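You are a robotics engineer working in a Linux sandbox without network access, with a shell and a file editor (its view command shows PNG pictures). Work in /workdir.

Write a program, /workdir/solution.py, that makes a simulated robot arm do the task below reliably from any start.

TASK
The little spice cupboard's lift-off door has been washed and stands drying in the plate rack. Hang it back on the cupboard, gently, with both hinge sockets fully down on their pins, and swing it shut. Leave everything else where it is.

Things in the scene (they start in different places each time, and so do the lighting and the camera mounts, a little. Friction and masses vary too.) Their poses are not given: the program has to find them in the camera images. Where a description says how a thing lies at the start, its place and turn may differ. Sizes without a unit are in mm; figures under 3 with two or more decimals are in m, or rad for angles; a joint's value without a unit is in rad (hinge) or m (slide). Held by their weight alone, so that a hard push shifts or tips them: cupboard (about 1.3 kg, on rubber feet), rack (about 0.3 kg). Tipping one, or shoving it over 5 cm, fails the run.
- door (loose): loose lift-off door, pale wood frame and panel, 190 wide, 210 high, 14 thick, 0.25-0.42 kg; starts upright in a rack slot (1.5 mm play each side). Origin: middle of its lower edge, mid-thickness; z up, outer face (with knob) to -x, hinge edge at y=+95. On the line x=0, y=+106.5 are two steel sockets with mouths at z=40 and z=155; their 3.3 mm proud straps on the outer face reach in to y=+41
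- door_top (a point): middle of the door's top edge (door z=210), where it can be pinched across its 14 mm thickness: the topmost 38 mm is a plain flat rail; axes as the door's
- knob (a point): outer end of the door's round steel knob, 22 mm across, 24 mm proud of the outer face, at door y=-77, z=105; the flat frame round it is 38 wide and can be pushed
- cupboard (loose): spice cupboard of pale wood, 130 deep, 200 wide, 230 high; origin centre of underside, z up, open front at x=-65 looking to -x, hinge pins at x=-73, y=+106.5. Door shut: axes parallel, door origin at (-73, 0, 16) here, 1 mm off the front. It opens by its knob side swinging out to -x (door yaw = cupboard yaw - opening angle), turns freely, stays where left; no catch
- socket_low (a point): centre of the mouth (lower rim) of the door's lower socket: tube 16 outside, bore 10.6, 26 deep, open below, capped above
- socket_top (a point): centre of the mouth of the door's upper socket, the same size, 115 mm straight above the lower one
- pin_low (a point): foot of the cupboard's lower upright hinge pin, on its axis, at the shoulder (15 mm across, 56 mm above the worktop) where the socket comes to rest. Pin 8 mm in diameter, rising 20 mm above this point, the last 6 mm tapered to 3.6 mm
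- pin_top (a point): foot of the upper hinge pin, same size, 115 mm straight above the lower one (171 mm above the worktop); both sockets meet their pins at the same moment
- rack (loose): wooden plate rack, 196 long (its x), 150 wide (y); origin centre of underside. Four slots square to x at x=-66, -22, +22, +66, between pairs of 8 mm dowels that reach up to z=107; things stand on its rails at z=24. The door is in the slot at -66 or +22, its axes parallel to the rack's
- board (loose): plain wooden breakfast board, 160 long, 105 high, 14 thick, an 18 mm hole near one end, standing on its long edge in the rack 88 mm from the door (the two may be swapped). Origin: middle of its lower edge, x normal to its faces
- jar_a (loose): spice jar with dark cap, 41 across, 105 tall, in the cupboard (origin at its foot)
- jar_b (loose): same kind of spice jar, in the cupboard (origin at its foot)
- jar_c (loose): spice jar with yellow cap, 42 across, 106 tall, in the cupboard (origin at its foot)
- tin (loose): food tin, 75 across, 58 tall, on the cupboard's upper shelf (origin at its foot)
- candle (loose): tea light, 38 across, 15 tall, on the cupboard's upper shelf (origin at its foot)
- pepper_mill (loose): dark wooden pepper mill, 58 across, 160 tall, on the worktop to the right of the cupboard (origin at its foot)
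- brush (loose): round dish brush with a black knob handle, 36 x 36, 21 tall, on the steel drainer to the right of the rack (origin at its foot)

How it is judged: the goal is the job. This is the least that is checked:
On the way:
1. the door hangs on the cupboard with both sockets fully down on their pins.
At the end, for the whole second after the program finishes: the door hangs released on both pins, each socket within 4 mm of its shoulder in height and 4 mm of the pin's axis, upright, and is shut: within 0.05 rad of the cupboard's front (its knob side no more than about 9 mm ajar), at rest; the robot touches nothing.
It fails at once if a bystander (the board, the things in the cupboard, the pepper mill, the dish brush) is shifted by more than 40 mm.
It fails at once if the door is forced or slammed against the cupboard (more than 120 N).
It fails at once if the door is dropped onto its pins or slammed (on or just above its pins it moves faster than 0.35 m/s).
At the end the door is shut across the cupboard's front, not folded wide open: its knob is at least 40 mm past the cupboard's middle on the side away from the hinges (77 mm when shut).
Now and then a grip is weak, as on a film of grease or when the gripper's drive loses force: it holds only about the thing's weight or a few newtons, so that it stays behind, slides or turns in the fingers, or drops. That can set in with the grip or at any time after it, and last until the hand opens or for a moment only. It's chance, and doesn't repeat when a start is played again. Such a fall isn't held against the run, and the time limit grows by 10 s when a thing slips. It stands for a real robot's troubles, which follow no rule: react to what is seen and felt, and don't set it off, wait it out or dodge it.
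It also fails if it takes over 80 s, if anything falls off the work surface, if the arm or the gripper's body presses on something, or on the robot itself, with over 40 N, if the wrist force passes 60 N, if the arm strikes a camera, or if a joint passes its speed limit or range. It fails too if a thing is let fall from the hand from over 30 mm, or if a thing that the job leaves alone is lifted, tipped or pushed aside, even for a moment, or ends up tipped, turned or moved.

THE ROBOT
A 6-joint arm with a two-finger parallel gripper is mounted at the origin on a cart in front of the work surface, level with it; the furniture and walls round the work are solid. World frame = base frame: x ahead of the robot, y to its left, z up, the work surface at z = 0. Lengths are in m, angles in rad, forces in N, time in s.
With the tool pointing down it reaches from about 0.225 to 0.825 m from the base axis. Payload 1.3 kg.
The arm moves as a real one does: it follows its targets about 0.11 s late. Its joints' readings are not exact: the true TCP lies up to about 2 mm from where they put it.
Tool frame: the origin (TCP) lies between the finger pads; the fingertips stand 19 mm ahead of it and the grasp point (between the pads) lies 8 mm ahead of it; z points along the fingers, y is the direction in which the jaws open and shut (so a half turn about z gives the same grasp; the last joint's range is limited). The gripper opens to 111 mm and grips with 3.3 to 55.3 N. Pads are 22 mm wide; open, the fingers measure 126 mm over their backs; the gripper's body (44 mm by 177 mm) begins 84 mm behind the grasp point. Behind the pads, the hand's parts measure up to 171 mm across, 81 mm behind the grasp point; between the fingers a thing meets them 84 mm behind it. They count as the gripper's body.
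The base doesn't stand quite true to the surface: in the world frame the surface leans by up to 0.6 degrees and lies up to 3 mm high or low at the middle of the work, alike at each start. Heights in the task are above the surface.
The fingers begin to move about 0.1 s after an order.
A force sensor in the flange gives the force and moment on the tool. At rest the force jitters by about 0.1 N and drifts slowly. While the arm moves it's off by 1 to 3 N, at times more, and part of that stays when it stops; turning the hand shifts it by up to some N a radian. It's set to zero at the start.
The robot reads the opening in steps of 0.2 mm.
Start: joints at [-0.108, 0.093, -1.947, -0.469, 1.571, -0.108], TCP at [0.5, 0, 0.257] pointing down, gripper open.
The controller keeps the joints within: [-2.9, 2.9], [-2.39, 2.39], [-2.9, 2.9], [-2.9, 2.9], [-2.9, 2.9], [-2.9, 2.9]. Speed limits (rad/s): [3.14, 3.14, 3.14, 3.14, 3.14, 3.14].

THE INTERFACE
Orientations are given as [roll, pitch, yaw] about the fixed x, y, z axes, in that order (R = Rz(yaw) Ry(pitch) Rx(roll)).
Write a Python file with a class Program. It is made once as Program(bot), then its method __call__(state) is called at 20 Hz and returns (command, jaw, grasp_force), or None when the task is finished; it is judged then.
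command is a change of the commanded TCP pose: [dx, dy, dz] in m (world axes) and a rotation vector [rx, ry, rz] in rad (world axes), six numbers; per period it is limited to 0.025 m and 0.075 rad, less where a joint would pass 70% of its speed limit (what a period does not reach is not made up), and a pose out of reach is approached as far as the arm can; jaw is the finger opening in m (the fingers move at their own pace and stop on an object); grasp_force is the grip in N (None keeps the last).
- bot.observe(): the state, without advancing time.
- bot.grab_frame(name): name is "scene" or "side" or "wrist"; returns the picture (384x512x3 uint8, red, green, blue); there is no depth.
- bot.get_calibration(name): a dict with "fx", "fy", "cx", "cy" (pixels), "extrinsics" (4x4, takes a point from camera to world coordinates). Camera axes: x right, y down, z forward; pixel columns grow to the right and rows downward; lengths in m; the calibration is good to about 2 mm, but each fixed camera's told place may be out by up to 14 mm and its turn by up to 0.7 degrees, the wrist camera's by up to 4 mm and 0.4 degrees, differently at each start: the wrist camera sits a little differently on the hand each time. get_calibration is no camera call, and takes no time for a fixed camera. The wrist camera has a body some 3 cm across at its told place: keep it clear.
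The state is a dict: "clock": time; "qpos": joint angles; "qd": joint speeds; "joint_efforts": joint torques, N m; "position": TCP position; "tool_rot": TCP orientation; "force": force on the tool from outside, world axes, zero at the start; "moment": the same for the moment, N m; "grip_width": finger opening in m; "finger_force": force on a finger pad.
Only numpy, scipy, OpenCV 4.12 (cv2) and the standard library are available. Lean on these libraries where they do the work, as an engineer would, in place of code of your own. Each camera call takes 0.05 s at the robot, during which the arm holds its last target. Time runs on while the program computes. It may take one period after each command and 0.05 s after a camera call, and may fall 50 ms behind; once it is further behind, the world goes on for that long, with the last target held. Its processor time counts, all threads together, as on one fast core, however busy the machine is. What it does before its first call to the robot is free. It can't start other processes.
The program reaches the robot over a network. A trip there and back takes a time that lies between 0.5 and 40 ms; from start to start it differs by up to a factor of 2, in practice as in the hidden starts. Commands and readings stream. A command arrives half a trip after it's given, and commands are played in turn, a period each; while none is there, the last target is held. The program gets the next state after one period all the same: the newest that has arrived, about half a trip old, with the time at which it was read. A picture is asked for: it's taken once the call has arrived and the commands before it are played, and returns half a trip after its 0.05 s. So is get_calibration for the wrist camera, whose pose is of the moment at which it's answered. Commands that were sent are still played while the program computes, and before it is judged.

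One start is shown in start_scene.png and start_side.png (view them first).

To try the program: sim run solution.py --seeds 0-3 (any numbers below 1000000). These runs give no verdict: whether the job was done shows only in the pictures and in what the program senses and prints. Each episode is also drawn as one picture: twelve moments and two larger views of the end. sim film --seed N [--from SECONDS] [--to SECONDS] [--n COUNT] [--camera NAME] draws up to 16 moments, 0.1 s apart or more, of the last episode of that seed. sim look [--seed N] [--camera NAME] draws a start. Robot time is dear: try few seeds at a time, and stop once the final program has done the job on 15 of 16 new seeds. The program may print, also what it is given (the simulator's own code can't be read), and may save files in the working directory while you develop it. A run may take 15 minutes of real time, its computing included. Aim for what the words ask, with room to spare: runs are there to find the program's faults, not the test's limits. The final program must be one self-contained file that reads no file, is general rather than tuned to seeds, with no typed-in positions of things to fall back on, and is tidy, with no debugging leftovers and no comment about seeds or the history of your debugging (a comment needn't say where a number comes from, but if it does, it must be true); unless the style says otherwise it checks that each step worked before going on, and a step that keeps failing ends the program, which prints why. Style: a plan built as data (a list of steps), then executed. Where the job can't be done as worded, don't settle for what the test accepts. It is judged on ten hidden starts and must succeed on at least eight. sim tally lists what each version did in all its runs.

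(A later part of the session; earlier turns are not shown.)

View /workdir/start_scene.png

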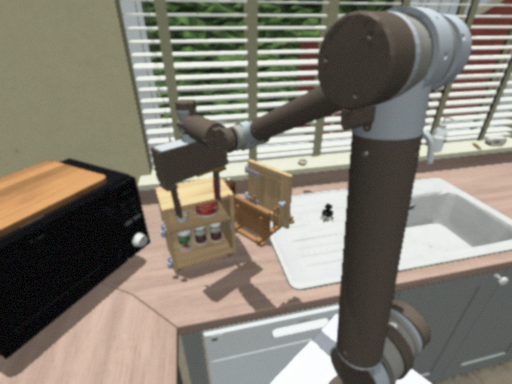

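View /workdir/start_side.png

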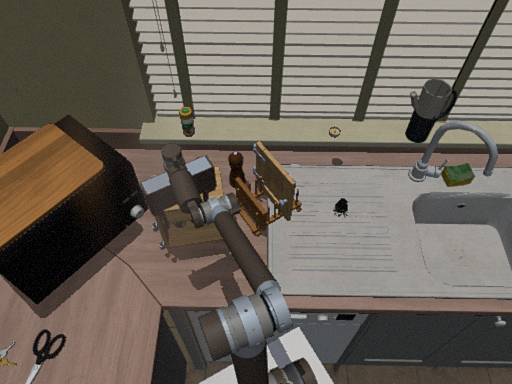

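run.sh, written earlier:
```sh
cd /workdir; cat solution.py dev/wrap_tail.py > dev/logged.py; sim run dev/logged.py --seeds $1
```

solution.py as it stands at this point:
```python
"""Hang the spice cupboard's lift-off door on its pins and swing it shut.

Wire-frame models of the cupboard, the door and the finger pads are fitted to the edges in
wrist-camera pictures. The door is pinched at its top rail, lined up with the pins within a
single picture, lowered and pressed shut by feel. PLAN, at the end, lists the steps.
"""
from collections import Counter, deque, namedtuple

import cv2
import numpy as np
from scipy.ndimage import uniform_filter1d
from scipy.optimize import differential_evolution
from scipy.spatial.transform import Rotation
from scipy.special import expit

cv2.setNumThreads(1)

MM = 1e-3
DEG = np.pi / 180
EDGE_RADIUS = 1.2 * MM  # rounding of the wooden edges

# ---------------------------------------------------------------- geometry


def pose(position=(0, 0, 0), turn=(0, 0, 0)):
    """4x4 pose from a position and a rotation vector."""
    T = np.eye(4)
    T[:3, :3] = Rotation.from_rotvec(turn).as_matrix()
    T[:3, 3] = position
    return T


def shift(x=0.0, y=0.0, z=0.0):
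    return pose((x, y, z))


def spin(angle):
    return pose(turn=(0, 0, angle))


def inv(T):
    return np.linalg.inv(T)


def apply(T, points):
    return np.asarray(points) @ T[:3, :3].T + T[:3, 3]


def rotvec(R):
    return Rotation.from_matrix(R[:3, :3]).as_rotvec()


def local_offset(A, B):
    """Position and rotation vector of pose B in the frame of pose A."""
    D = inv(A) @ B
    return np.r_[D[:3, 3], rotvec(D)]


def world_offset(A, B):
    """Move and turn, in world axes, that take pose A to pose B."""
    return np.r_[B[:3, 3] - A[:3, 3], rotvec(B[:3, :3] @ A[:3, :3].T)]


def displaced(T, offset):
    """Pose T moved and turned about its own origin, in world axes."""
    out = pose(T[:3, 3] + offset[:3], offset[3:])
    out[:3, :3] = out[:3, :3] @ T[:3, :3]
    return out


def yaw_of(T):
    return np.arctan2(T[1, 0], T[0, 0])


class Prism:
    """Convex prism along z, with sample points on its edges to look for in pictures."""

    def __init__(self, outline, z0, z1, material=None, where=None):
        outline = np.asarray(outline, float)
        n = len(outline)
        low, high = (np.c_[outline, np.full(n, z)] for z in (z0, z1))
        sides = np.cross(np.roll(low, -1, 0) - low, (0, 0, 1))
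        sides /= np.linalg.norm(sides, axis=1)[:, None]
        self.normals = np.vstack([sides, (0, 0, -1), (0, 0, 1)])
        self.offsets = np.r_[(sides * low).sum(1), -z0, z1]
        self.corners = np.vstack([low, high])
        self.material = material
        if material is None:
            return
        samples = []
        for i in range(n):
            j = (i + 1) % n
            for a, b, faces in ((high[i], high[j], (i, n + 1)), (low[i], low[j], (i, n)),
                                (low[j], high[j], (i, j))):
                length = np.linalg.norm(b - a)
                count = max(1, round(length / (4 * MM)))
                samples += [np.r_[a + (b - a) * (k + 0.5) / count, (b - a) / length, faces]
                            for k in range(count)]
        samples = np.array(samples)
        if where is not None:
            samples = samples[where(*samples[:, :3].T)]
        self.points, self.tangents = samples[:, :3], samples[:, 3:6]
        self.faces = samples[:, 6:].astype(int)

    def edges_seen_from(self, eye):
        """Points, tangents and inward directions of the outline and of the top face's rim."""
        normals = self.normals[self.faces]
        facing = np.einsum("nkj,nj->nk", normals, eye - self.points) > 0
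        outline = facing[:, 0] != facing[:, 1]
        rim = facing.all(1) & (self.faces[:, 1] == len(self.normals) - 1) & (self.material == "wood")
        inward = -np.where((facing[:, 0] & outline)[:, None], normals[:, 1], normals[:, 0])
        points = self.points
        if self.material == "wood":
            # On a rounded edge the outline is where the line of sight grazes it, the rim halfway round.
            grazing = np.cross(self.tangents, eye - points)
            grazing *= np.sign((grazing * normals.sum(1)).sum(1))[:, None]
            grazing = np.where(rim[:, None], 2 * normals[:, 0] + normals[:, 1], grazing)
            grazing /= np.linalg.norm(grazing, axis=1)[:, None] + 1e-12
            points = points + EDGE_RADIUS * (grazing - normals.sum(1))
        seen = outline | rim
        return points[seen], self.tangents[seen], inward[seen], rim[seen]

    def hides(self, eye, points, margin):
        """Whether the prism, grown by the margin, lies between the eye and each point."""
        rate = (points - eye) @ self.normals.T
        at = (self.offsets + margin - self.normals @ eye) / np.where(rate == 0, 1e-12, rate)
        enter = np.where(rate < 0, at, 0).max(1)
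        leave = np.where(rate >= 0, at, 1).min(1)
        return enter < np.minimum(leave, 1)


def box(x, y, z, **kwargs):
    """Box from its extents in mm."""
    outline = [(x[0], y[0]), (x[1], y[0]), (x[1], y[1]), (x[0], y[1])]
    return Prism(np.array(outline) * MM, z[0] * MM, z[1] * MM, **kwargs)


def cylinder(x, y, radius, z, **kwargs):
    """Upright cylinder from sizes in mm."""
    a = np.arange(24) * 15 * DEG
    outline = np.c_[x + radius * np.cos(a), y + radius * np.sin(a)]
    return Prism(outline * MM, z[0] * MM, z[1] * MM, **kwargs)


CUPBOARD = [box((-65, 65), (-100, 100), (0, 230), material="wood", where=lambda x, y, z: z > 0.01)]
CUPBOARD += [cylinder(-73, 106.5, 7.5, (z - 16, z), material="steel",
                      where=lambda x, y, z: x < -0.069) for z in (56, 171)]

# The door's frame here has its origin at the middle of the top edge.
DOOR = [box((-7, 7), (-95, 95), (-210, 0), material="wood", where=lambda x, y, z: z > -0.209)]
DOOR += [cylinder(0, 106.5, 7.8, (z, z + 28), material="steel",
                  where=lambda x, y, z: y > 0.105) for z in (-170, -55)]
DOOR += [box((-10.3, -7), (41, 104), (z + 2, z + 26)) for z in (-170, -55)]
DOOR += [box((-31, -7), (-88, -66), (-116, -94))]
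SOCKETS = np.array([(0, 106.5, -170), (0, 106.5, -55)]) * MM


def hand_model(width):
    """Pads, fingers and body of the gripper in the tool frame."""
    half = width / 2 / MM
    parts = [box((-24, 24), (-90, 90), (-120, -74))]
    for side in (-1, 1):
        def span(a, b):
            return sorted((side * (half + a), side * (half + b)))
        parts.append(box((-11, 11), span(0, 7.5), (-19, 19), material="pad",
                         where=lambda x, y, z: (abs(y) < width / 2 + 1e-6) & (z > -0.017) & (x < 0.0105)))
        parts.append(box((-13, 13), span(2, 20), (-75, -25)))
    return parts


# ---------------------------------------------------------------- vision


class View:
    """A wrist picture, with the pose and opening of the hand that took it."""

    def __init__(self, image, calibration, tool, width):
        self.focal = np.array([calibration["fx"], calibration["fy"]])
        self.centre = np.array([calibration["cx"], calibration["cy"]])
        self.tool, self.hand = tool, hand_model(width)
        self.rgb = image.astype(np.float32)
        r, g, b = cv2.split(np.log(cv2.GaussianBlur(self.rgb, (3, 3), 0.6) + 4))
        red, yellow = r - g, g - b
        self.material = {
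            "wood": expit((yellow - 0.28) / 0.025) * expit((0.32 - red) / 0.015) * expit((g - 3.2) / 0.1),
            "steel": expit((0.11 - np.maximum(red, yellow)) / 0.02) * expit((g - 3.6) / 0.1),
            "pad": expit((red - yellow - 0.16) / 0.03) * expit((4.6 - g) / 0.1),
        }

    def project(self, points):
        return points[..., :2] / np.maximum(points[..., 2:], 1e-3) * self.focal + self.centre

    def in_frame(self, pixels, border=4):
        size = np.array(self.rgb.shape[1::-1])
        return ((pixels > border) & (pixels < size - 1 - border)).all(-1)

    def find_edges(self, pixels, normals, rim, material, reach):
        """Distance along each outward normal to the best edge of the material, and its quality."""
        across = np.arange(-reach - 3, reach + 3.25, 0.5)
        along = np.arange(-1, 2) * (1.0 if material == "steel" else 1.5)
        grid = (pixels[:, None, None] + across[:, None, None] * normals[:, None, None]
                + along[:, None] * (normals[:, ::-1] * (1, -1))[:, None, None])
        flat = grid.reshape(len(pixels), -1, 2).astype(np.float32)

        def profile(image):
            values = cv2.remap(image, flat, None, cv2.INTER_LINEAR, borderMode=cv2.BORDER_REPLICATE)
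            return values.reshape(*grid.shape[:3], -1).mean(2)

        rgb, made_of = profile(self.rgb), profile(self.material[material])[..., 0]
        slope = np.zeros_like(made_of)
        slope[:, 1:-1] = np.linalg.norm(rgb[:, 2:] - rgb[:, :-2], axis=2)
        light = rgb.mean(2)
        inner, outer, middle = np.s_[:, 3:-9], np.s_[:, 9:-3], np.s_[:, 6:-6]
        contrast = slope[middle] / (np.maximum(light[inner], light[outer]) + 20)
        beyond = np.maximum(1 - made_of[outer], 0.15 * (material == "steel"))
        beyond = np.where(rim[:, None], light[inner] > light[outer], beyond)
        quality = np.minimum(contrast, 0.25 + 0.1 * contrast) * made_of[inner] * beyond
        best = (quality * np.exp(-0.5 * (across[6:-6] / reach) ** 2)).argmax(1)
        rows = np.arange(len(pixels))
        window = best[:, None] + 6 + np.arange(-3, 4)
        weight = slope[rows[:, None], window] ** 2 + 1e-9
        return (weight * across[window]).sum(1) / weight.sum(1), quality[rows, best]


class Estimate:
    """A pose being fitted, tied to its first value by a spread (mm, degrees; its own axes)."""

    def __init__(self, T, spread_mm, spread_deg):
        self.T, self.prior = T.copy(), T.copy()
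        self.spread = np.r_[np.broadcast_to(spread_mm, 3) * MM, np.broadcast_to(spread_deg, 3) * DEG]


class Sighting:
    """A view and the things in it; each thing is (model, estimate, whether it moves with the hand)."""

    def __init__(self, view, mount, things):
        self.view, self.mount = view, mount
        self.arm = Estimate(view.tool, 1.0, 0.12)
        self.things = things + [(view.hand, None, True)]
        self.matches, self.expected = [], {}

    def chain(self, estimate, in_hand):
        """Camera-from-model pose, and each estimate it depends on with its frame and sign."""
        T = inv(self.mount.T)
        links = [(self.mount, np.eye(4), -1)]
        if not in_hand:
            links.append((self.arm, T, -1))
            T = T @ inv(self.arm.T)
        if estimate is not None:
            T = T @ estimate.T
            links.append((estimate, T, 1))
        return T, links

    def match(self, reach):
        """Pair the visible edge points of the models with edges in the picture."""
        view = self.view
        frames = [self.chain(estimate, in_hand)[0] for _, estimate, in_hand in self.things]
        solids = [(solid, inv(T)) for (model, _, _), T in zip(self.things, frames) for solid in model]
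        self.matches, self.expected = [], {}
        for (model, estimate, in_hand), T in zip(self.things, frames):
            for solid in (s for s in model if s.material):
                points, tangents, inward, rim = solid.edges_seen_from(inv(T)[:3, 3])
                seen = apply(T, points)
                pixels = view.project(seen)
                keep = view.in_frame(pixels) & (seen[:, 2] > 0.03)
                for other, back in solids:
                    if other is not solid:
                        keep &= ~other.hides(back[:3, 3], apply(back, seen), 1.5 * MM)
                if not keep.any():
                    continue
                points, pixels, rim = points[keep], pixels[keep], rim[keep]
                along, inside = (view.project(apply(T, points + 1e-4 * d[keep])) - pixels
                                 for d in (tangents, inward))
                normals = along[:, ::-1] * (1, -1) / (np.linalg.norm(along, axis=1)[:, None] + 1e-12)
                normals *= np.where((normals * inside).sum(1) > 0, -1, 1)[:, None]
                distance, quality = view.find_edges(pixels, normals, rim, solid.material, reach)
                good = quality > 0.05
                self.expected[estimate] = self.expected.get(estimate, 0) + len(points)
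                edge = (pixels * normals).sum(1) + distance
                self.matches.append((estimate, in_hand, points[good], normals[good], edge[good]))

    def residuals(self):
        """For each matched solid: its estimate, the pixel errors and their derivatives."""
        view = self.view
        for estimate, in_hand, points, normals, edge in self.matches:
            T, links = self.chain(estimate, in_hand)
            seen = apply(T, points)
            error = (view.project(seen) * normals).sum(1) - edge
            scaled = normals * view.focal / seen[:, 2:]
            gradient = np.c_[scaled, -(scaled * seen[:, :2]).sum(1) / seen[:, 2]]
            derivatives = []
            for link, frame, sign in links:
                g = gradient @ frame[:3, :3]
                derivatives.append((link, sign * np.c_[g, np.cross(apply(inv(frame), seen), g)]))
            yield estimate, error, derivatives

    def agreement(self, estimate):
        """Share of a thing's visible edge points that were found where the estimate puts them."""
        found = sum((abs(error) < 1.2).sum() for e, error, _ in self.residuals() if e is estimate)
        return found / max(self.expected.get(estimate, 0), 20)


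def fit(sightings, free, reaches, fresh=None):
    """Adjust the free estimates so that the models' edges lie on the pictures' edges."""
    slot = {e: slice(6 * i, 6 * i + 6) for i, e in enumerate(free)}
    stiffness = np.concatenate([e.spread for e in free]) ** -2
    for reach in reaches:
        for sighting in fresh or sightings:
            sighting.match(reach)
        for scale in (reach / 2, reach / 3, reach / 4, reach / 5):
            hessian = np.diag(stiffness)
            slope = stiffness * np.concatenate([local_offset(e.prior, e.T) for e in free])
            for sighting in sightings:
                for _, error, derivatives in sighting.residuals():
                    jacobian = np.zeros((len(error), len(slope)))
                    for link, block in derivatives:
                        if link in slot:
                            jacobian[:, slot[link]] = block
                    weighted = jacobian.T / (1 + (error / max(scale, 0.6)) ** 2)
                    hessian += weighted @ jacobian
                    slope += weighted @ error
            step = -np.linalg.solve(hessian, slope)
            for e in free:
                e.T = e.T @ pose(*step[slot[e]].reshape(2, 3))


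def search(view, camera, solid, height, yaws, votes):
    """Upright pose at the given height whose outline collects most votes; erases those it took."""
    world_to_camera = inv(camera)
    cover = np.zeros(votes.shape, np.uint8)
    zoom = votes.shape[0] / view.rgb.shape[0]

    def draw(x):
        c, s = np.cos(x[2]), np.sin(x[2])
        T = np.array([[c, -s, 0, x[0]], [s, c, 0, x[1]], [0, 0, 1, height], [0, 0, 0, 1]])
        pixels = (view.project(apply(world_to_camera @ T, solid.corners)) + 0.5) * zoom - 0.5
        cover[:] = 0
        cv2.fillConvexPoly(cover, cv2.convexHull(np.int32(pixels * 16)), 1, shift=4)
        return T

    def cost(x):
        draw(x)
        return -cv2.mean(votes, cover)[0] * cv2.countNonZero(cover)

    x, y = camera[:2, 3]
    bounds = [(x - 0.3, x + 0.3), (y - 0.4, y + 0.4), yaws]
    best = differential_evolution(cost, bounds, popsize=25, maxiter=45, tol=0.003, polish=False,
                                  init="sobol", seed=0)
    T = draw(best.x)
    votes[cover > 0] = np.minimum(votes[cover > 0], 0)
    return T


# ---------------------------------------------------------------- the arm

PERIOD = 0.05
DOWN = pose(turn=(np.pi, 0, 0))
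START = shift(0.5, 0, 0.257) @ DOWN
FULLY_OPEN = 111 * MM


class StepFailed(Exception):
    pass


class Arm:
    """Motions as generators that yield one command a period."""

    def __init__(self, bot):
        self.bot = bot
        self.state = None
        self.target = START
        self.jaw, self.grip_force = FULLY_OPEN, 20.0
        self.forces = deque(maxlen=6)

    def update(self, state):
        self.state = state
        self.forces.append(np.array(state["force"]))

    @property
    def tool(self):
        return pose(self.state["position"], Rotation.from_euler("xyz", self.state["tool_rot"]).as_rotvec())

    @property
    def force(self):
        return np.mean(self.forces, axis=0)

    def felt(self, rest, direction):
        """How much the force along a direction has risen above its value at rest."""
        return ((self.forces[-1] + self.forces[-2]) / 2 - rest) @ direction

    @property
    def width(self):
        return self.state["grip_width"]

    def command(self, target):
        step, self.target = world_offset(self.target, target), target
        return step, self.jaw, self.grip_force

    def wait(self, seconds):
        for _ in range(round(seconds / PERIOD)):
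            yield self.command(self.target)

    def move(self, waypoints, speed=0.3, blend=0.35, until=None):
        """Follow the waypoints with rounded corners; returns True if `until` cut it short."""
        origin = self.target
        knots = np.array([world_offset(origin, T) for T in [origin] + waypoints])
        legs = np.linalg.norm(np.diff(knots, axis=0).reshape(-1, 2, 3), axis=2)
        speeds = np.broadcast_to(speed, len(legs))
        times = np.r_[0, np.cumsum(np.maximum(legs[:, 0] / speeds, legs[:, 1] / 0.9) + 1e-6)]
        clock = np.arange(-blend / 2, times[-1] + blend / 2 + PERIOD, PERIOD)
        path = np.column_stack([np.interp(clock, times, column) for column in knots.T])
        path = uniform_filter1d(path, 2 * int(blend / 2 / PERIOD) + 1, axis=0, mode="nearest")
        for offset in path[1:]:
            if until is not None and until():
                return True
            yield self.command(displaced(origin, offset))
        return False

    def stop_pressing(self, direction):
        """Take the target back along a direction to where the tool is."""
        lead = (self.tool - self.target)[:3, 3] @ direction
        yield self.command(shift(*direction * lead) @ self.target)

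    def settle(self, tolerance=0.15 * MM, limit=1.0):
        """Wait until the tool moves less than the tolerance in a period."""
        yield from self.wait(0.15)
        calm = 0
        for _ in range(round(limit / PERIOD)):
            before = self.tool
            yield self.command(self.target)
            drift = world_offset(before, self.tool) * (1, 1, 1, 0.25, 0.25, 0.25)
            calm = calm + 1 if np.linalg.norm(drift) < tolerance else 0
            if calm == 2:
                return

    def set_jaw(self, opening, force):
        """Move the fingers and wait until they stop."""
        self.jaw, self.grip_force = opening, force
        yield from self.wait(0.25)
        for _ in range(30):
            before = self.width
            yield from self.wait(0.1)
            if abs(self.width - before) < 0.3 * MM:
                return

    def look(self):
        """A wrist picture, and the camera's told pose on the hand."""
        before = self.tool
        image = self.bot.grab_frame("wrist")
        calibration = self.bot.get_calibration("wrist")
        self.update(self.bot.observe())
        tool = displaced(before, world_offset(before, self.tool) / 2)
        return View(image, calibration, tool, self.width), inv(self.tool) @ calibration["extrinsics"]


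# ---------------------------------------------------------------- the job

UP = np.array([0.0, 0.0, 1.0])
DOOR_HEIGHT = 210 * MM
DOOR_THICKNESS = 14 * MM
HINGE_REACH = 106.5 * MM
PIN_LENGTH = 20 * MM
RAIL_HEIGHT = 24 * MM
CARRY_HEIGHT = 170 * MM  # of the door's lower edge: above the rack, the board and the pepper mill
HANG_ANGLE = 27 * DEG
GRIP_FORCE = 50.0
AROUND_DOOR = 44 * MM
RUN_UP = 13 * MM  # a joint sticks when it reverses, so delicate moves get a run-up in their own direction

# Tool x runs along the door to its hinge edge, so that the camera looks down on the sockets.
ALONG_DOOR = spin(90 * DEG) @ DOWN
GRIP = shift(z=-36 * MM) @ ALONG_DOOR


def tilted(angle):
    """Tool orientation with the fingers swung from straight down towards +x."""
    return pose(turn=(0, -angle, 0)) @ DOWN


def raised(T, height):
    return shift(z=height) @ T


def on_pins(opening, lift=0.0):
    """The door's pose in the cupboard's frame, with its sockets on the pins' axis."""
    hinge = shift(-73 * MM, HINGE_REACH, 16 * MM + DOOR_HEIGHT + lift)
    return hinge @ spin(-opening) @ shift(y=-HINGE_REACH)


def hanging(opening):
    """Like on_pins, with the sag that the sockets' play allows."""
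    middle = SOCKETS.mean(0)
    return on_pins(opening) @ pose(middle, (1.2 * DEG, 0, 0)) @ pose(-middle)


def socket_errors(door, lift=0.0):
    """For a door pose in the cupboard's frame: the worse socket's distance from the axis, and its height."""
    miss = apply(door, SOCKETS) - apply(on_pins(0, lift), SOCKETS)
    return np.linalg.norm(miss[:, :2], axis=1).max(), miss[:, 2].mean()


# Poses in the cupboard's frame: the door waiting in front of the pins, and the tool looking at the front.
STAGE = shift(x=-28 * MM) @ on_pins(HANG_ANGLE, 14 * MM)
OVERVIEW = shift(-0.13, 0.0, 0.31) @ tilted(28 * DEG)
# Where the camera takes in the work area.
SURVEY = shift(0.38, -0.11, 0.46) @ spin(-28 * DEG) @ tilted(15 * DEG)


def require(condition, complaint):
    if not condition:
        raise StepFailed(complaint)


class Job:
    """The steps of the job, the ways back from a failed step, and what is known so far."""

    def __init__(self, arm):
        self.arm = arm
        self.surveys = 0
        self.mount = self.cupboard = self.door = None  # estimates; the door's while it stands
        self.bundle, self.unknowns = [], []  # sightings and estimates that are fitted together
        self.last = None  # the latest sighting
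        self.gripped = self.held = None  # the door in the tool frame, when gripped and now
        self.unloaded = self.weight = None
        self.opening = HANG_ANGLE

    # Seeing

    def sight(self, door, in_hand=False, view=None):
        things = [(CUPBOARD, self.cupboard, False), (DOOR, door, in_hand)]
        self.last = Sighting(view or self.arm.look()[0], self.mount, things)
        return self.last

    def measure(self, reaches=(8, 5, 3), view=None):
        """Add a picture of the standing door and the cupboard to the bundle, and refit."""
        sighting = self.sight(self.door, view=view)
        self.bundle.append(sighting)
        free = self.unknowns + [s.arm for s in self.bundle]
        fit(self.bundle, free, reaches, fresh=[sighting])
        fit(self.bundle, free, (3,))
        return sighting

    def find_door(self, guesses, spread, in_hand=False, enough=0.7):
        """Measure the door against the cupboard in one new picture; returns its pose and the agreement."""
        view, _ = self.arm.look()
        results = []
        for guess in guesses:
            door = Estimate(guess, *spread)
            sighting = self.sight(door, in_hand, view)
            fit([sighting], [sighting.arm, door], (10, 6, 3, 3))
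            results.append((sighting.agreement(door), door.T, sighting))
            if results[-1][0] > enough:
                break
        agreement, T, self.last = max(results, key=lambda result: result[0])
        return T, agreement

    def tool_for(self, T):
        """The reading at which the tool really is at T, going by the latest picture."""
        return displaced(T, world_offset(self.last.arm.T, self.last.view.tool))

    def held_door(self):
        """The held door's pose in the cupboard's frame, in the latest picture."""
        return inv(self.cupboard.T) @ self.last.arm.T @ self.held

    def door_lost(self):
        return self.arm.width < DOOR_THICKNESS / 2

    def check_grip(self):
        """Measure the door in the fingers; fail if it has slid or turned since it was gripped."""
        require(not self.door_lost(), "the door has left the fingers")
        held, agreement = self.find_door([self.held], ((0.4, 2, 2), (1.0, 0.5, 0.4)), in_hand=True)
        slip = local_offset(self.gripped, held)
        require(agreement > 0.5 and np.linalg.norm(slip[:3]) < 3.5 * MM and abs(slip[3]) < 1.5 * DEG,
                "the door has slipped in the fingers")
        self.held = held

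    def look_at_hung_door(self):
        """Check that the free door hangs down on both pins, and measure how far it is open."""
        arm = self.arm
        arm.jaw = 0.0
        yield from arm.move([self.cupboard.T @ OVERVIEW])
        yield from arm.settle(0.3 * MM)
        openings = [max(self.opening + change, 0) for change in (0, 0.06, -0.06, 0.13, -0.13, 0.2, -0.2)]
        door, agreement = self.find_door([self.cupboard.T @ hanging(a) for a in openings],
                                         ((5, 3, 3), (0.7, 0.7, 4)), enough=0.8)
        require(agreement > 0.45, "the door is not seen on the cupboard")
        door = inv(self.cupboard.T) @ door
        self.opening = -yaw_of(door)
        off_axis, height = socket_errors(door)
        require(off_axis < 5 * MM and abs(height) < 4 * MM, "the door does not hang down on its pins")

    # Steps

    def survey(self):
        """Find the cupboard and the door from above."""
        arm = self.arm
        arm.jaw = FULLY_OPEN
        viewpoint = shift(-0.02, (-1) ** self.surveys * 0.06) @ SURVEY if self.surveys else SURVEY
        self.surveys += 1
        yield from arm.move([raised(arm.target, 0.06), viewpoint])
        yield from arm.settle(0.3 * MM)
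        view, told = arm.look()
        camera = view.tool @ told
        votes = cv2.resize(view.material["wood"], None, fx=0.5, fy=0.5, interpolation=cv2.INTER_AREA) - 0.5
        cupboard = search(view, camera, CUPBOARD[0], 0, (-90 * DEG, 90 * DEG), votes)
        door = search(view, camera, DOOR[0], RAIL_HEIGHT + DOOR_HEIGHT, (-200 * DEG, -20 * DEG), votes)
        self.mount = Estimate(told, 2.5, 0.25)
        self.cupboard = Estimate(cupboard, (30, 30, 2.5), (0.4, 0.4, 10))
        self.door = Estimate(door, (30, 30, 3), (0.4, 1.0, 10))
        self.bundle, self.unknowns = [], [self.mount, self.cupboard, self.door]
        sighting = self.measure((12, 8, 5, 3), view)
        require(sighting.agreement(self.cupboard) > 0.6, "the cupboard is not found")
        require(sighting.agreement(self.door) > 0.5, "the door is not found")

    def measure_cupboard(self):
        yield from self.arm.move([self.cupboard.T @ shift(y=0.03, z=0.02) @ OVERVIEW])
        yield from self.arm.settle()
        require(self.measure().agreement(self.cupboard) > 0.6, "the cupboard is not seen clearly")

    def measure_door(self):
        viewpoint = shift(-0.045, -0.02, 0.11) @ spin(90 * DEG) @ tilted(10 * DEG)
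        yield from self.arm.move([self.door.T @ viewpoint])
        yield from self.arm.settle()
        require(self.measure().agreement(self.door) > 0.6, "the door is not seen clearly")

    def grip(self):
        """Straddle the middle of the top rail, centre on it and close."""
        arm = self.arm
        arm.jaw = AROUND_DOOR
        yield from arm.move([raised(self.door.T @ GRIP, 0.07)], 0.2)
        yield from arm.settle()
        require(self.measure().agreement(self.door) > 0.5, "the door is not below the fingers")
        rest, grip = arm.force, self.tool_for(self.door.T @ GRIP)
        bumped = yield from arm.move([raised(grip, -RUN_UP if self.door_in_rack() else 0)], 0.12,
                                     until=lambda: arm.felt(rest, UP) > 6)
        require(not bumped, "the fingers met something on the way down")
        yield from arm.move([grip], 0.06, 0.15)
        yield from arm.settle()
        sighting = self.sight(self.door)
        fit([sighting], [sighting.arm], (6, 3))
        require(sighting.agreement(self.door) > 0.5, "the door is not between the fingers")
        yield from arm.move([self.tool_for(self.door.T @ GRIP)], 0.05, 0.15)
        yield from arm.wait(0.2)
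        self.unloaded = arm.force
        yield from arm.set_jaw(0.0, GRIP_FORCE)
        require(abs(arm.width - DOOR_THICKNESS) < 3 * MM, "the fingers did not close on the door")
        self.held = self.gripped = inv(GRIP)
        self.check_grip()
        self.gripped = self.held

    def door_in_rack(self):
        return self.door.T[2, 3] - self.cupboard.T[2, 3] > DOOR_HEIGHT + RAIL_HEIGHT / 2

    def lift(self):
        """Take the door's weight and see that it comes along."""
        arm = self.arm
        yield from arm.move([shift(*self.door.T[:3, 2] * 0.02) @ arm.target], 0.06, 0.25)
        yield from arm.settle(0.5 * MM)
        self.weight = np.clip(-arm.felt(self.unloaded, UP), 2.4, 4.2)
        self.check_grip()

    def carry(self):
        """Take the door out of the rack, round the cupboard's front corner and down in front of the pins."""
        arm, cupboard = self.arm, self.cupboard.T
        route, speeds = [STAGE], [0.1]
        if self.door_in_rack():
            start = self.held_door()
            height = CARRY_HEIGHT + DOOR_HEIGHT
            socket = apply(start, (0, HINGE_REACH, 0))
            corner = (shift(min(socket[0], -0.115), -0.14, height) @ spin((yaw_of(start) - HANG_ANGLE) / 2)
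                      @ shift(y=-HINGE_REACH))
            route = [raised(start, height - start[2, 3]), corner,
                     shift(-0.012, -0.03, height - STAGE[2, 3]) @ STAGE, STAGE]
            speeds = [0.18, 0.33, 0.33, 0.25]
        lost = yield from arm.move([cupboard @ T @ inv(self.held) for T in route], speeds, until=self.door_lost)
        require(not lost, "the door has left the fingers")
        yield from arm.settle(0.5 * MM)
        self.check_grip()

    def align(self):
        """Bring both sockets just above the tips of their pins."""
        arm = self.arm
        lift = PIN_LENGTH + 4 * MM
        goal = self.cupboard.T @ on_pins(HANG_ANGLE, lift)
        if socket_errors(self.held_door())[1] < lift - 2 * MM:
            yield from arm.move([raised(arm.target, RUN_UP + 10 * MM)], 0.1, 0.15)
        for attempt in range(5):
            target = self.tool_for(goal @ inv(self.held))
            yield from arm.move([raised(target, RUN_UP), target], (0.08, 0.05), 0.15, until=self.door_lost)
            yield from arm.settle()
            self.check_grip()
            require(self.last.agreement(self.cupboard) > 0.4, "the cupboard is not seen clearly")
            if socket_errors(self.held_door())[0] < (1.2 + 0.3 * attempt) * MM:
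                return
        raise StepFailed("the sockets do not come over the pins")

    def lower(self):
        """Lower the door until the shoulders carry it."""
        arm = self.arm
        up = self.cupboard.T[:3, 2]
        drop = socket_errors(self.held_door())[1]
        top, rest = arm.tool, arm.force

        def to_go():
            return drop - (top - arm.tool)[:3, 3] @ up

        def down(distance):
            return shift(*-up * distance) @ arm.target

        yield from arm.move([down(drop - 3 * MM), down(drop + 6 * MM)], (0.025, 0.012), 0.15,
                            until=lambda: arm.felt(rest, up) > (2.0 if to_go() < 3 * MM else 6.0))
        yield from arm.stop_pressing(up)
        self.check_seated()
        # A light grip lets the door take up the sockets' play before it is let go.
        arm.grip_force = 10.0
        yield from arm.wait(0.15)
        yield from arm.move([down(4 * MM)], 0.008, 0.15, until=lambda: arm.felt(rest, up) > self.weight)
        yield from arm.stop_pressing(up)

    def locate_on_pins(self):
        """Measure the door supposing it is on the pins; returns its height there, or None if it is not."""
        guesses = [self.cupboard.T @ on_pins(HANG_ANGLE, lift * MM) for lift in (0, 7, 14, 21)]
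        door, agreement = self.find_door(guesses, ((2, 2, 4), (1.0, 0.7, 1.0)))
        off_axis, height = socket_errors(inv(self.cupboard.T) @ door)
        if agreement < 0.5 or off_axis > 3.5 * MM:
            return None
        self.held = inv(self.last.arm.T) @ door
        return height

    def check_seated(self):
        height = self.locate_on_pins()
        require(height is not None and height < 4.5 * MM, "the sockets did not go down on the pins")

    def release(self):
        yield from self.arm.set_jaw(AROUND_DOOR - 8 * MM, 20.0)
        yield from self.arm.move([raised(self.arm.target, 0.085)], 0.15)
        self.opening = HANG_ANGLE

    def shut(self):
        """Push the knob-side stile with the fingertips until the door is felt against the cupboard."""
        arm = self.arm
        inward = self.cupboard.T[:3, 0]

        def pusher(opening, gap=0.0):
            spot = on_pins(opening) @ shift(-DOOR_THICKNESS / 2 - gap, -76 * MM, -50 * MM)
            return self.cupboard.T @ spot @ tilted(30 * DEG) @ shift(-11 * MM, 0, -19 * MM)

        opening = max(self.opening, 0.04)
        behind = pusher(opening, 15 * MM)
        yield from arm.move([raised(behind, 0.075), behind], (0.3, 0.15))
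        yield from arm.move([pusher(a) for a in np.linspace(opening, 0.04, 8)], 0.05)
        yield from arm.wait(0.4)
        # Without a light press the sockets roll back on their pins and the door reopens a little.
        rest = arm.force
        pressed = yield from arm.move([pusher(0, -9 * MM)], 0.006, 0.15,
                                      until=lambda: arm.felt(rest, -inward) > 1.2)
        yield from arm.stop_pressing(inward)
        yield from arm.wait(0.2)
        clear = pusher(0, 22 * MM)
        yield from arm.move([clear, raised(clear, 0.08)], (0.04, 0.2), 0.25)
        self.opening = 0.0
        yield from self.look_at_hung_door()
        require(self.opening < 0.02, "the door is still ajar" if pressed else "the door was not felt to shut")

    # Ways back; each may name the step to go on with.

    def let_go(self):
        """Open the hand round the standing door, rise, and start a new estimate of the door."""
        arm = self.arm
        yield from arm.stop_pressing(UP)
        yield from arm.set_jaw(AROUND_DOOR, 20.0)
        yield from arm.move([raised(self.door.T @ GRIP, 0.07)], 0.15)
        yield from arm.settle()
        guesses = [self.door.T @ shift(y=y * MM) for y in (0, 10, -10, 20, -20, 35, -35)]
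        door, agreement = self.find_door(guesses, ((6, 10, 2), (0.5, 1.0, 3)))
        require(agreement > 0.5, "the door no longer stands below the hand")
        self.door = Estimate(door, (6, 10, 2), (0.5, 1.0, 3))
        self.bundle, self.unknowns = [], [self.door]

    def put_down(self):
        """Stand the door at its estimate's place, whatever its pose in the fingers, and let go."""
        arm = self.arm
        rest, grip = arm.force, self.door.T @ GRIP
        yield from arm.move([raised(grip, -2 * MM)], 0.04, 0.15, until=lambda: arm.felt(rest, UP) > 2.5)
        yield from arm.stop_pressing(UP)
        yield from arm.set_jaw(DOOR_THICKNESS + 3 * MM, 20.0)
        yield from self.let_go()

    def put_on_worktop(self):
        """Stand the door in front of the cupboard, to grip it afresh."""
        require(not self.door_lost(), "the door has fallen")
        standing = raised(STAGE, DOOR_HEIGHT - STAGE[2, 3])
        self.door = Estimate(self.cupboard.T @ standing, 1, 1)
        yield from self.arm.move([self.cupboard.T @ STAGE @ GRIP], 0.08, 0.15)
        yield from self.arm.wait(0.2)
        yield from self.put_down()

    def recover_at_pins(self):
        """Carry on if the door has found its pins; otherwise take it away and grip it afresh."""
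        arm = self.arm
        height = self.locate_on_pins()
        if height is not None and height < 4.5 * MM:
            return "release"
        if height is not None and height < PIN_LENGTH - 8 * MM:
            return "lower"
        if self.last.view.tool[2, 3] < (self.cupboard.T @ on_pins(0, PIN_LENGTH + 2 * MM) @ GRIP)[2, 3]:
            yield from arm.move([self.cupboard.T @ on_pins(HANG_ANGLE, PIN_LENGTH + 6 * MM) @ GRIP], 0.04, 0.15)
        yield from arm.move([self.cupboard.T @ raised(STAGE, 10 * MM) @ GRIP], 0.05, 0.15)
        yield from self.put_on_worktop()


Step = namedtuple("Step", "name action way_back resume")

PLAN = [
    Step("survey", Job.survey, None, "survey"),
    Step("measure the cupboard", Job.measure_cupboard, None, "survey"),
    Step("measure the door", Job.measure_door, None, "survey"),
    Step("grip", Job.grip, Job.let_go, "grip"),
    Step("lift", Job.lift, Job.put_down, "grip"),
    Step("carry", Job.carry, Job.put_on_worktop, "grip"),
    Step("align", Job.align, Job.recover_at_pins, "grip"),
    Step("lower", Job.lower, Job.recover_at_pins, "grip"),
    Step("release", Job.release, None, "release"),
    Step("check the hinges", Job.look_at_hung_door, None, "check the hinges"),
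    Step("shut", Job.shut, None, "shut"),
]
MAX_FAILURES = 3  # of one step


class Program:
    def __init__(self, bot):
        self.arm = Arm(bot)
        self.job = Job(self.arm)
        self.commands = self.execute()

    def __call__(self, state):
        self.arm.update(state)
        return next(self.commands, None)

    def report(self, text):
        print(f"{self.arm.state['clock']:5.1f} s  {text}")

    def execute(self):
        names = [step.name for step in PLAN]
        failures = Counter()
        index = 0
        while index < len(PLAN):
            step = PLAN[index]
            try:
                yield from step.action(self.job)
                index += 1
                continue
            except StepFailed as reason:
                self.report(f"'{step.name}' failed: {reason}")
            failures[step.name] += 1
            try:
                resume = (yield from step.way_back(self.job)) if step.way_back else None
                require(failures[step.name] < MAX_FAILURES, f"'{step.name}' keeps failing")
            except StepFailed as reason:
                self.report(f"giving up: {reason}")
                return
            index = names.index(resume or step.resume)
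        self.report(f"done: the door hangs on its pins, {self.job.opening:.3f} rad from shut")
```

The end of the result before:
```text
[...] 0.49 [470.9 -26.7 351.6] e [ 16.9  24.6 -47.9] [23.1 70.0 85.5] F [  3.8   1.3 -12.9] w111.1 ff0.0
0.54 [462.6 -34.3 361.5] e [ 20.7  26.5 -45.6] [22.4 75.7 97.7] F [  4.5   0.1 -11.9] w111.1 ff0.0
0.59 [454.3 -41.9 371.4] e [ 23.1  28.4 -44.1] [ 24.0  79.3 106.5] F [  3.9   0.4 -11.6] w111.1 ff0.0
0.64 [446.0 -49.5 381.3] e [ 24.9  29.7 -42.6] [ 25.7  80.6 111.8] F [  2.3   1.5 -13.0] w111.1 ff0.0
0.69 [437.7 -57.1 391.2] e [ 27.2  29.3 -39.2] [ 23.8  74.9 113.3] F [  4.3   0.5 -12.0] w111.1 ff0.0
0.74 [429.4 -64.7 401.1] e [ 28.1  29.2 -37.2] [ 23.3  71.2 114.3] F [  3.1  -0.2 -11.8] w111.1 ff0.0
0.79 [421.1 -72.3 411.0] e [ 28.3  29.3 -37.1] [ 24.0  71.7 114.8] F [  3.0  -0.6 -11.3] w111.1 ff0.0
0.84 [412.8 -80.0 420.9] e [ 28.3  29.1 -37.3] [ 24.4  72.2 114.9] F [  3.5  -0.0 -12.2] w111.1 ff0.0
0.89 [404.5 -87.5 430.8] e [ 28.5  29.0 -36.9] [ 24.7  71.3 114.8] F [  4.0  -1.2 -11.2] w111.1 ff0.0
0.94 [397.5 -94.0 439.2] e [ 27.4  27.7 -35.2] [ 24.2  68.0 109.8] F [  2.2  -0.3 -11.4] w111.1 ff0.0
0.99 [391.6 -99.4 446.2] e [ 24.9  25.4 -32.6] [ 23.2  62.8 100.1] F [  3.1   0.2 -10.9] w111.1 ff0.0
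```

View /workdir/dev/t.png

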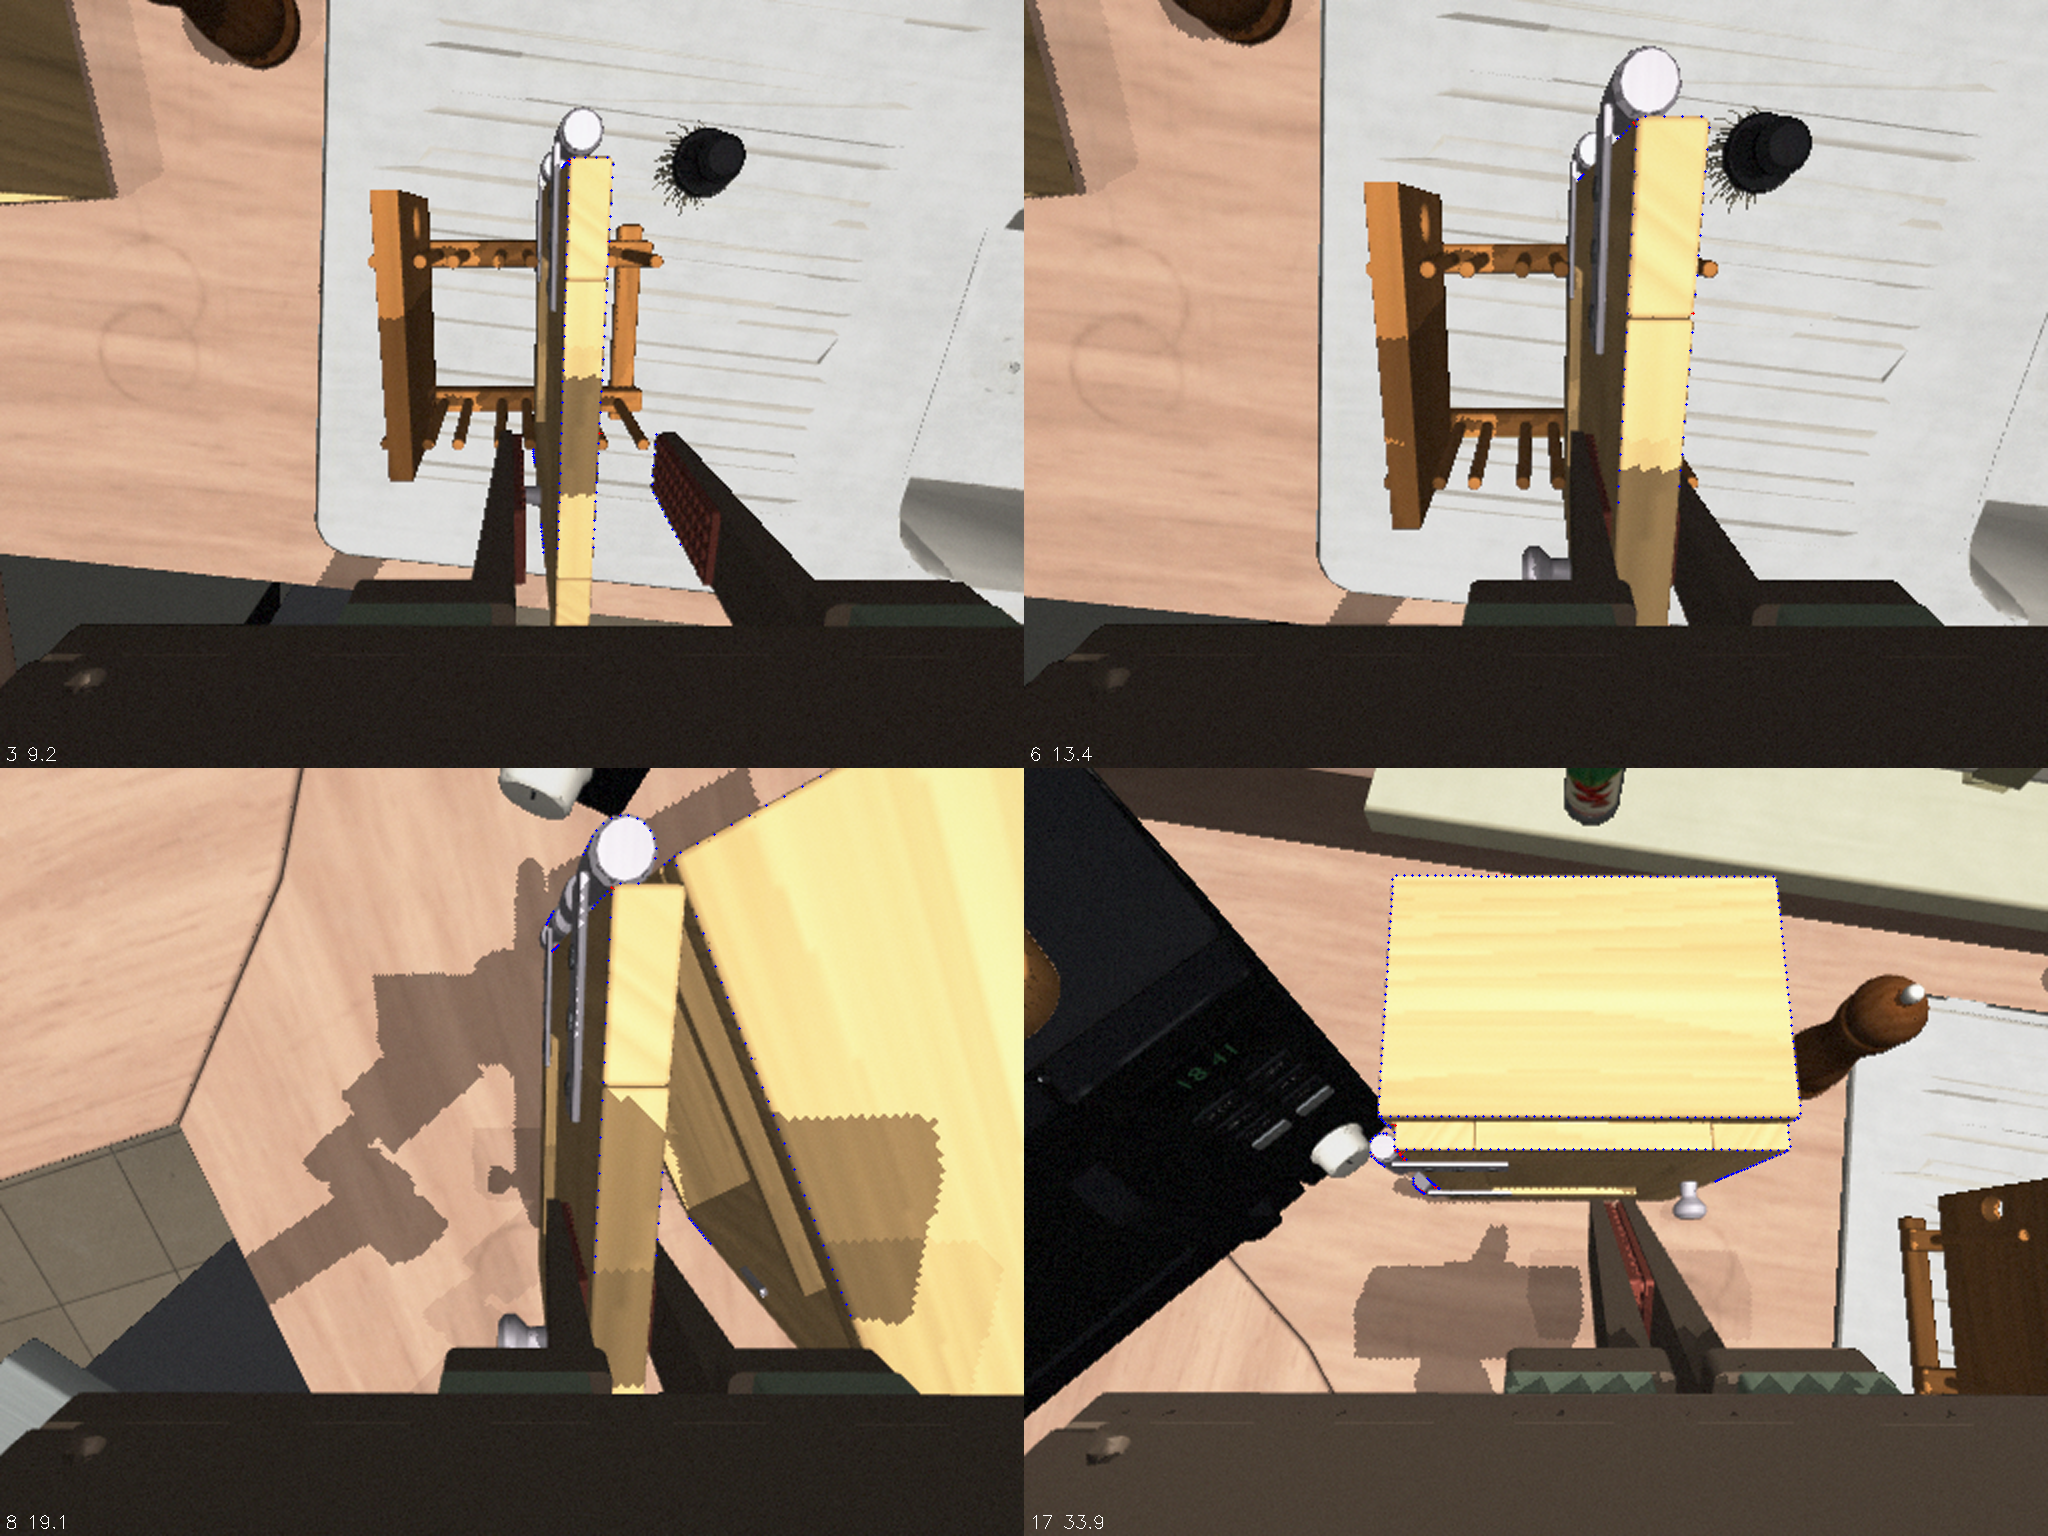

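```bash
cd /workdir; python3 - <<'E'
s=open('solution.py').read()
def rep(a,b):
    global s
    assert s.count(a)==1,a
    s=s.replace(a,b)
rep('''        beyond = np.maximum(1 - made_of[outer], 0.15 * (material == "steel"))
        beyond = np.where(rim[:, None], light[inner] > light[outer], beyond)
''','''        darker = light[outer] < light[inner]
        beyond = np.maximum(1 - made_of[outer], 0.4 if material == "steel" else 0.3 * darker)
        beyond = np.where(rim[:, None], darker, beyond)
''')
a=s.index("        yield from arm.move([down(drop - 3 * MM)"); b=s.index("    def locate_on_pins")
s=s[:a]+'''        jammed = yield from arm.move([down(drop - 4 * MM)], 0.025, 0.15, until=lambda: arm.felt(rest, up) > 5)
        if not jammed:
            # A light grip lets the door take up the sockets' play as the shoulders take its weight.
            arm.grip_force = 10.0
            yield from arm.move([down(11 * MM)], 0.006, 0.05,
                                until=lambda: arm.felt(rest, up) > (0.8 * self.weight if to_go() < 1 * MM else 5))
        yield from arm.stop_pressing(up)
        height = self.locate_on_pins()
        require(height is not None and height < SEATED, "the sockets did not go down on the pins")

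'''+s[b:]
a=s.index("    def check_seated"); b=s.index("    def release")
s=s[:a]+s[b:]
rep("height < 4.5 * MM","height < SEATED")
rep("GRIP_FORCE = 50.0\n","SEATED = 3.5 * MM  # measured height of the sockets up to which they count as down\nGRIP_FORCE = 50.0\n")
open('solution.py','w').write(s)
E
sh dev/run.sh 10-17
```

```text
seed 10: ran (33.93 s, 1.39 s of it while the program computed)
  peaks (forces smoothed over 0.04 s; joint_speed as a share of its limit): {'wrist_N': 5.58, 'joint_speed': 0.38}
  printed:
     32.5 s  done: the door hangs on its pins, -0.004 rad from shut
    survey@0.0 cupboard@1.9 door@4.8 grip@7.0 lift@11.8 carry@12.8 align@16.2 lower@18.1 release@20.3 hinges@21.9 shut@24.1
    sockets 16.2:(27.6,14.4) 18.1:(0.5,25.1) 20.3:(1.4,-0.3) 24.1:(1.5,-1.8) 32.5:(1.3,-0.4) W 3.1572868035244763
    agree 98/100 95/100 97/99 99/94 100/94 97/97 100/98 93/98 98/98 98/97 99/91 100/97
    log /workdir/dev/logs/4593160.pkl end 32.45
seed 11: ran (34.96 s, 1.38 s of it while the program computed)
  peaks (forces smoothed over 0.04 s; joint_speed as a share of its limit): {'wrist_N': 14.94, 'joint_speed': 0.35}
  printed:
     33.6 s  done: the door hangs on its pins, -0.004 rad from shut
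    survey@0.0 cupboard@1.9 door@4.7 grip@7.4 lift@12.2 carry@13.2 align@17.3 lower@19.2 release@21.5 hinges@23.0 shut@25.3
    sockets 17.3:(28.3,14.4) 19.2:(0.2,24.8) 21.5:(1.3,0.7) 25.3:(1.9,-0.5) 33.6:(1.7,0.0) W 3.442332175600953
    agree 98/97 97/100 100/99 50/100 0/91 0/98 0/98 99/97 100/97 100/97 98/100 98/94
    log /workdir/dev/logs/4593980.pkl end 33.5
seed 12: ran (33.99 s, 1.53 s of it while the program computed)
  peaks (forces smoothed over 0.04 s; joint_speed as a share of its limit): {'wrist_N': 6.08, 'joint_speed': 0.31}
  printed:
     32.6 s  done: the door hangs on its pins, -0.005 rad from shut
    survey@0.0 cupboard@1.9 door@5.0 grip@7.1 lift@11.8 carry@12.8 align@16.6 lower@18.4 release@20.5 hinges@22.0 shut@24.2
    sockets 16.6:(27.0,13.5) 18.4:(0.4,24.8) 20.5:(1.4,-0.6) 24.2:(1.2,-1.8) 32.6:(1.8,0.6) W 3.7172403710794106
    agree 96/98 95/94 96/98 100/99 100/94 100/98 100/98 100/98 100/95 98/97 98/98 100/97
    log /workdir/dev/logs/4593942.pkl end 32.5083
seed 13: ran (34.05 s, 1.57 s of it while the program computed)
  peaks (forces smoothed over 0.04 s; joint_speed as a share of its limit): {'wrist_N': 5.9, 'joint_speed': 0.33}
  printed:
     32.7 s  done: the door hangs on its pins, -0.006 rad from shut
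    survey@0.0 cupboard@1.9 door@5.2 grip@7.2 lift@12.1 carry@13.1 align@16.5 lower@18.4 release@20.6 hinges@22.1 shut@24.4
    sockets 16.5:(26.9,14.6) 18.4:(0.6,25.1) 20.6:(1.3,0.6) 24.4:(1.3,-0.9) 32.7:(1.6,-0.0) W 2.959752896185691
    agree 98/100 97/98 96/98 95/98 100/92 100/98 93/96 100/97 96/96 92/95 100/95 99/97
    log /workdir/dev/logs/4595572.pkl end 32.575
seed 14: ran (14.95 s, 2.55 s of it while the program computed)
  peaks (forces smoothed over 0.04 s; joint_speed as a share of its limit): {'wrist_N': 2.29, 'joint_speed': 0.43}
  printed:
      1.9 s  'survey' failed: the door is not found
      4.3 s  'survey' failed: the door is not found
     10.5 s  'measure the door' failed: the door is not seen clearly
     13.1 s  'survey' failed: the door is not found
     13.1 s  giving up: 'survey' keeps failing
    survey@0.0 survey@1.9 survey@4.3 cupboard@6.2 door@8.7 survey@10.5
    sockets  W None
    agree 99/4 98/24 96/54 95/24 93/23 96/35
    log /workdir/dev/logs/4609529.pkl end 13.025
seed 15: ran (44.88 s, 2.99 s of it while the program computed)
  peaks (forces smoothed over 0.04 s; joint_speed as a share of its limit): {'wrist_N': 11.67, 'joint_speed': 0.44}
  printed:
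      1.9 s  'survey' failed: the door is not found
     10.2 s  'measure the door' failed: the door is not seen clearly
     43.5 s  done: the door hangs on its pins, -0.007 rad from shut
    survey@0.0 survey@1.9 cupboard@4.2 door@6.9 survey@10.2 cupboard@13.4 door@15.8 grip@17.8 lift@22.5 carry@23.5 align@27.0 lower@28.9 release@31.1 hinges@32.7 shut@34.9
    sockets 27.0:(28.4,14.0) 28.9:(1.2,25.0) 31.1:(1.6,-0.5) 34.9:(1.7,-2.0) 43.5:(1.7,-0.6) W 3.240759455551152
    agree 97/10 96/64 95/0 100/42 98/77 96/95 99/83 100/84 97/88 97/91 99/89 98/93 98/94 100/83 100/100 100/96
    log /workdir/dev/logs/4646521.pkl end 43.425
seed 16: ran (42.18 s, 1.83 s of it while the program computed)
  peaks (forces smoothed over 0.04 s; joint_speed as a share of its limit): {'wrist_N': 4.77, 'joint_speed': 0.49}
  printed:
     12.7 s  'lift' failed: the door has slipped in the fingers
     40.8 s  done: the door hangs on its pins, -0.007 rad from shut
    survey@0.0 cupboard@1.9 door@4.9 grip@7.0 lift@11.7 grip@15.4 lift@20.0 carry@21.0 align@24.6 lower@26.5 release@28.6 hinges@30.2 shut@32.4
    sockets 24.6:(27.8,14.1) 26.5:(0.6,25.0) 28.6:(1.9,0.2) 32.4:(1.7,-1.5) 40.8:(1.7,-0.4) W 2.4106563178877107
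    agree 99/81 94/76 96/83 100/87 100/89 100/97 100/65 100/85 100/90 100/86 100/96 100/96 97/92 98/97 100/95 99/100 100/96
    log /workdir/dev/logs/4652636.pkl end 40.6917
seed 17: ran (41.41 s, 1.68 s of it while the program computed)
  peaks (forces smoothed over 0.04 s; joint_speed as a share of its limit): {'wrist_N': 5.24, 'joint_speed': 0.4}
  printed:
     12.3 s  'lift' failed: the door has slipped in the fingers
     40.0 s  done: the door hangs on its pins, -0.006 rad from shut
    survey@0.0 cupboard@1.9 door@4.6 grip@6.7 lift@11.3 grip@15.5 lift@19.5 carry@20.5 align@23.8 lower@25.7 release@27.9 hinges@29.4 shut@31.6
    sockets 23.8:(28.7,14.4) 25.7:(0.2,24.9) 27.9:(2.3,0.6) 31.6:(1.5,-2.3) 40.0:(1.5,-0.4) W 3.3875736877444984
    agree 98/99 94/94 96/97 100/97 100/98 100/98 100/74 100/97 100/98 100/99 100/98 100/97 100/100 100/100 100/97 99/100 99/97
    log /workdir/dev/logs/4649719.pkl end 39.9417
seed 10 drawn, picture: /workdir/pics/film_17_10.png
seed 11 drawn, picture: /workdir/pics/film_17_11.png
seed 12 drawn, picture: /workdir/pics/film_17_12.png
seed 13 drawn, picture: /workdir/pics/film_17_13.png
seed 14 drawn, picture: /workdir/pics/film_17_14.png
seed 15 drawn, picture: /workdir/pics/film_17_15.png
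seed 16 drawn, picture: /workdir/pics/film_17_16.png
seed 17 drawn, picture: /workdir/pics/film_17_17.png
8 run
```

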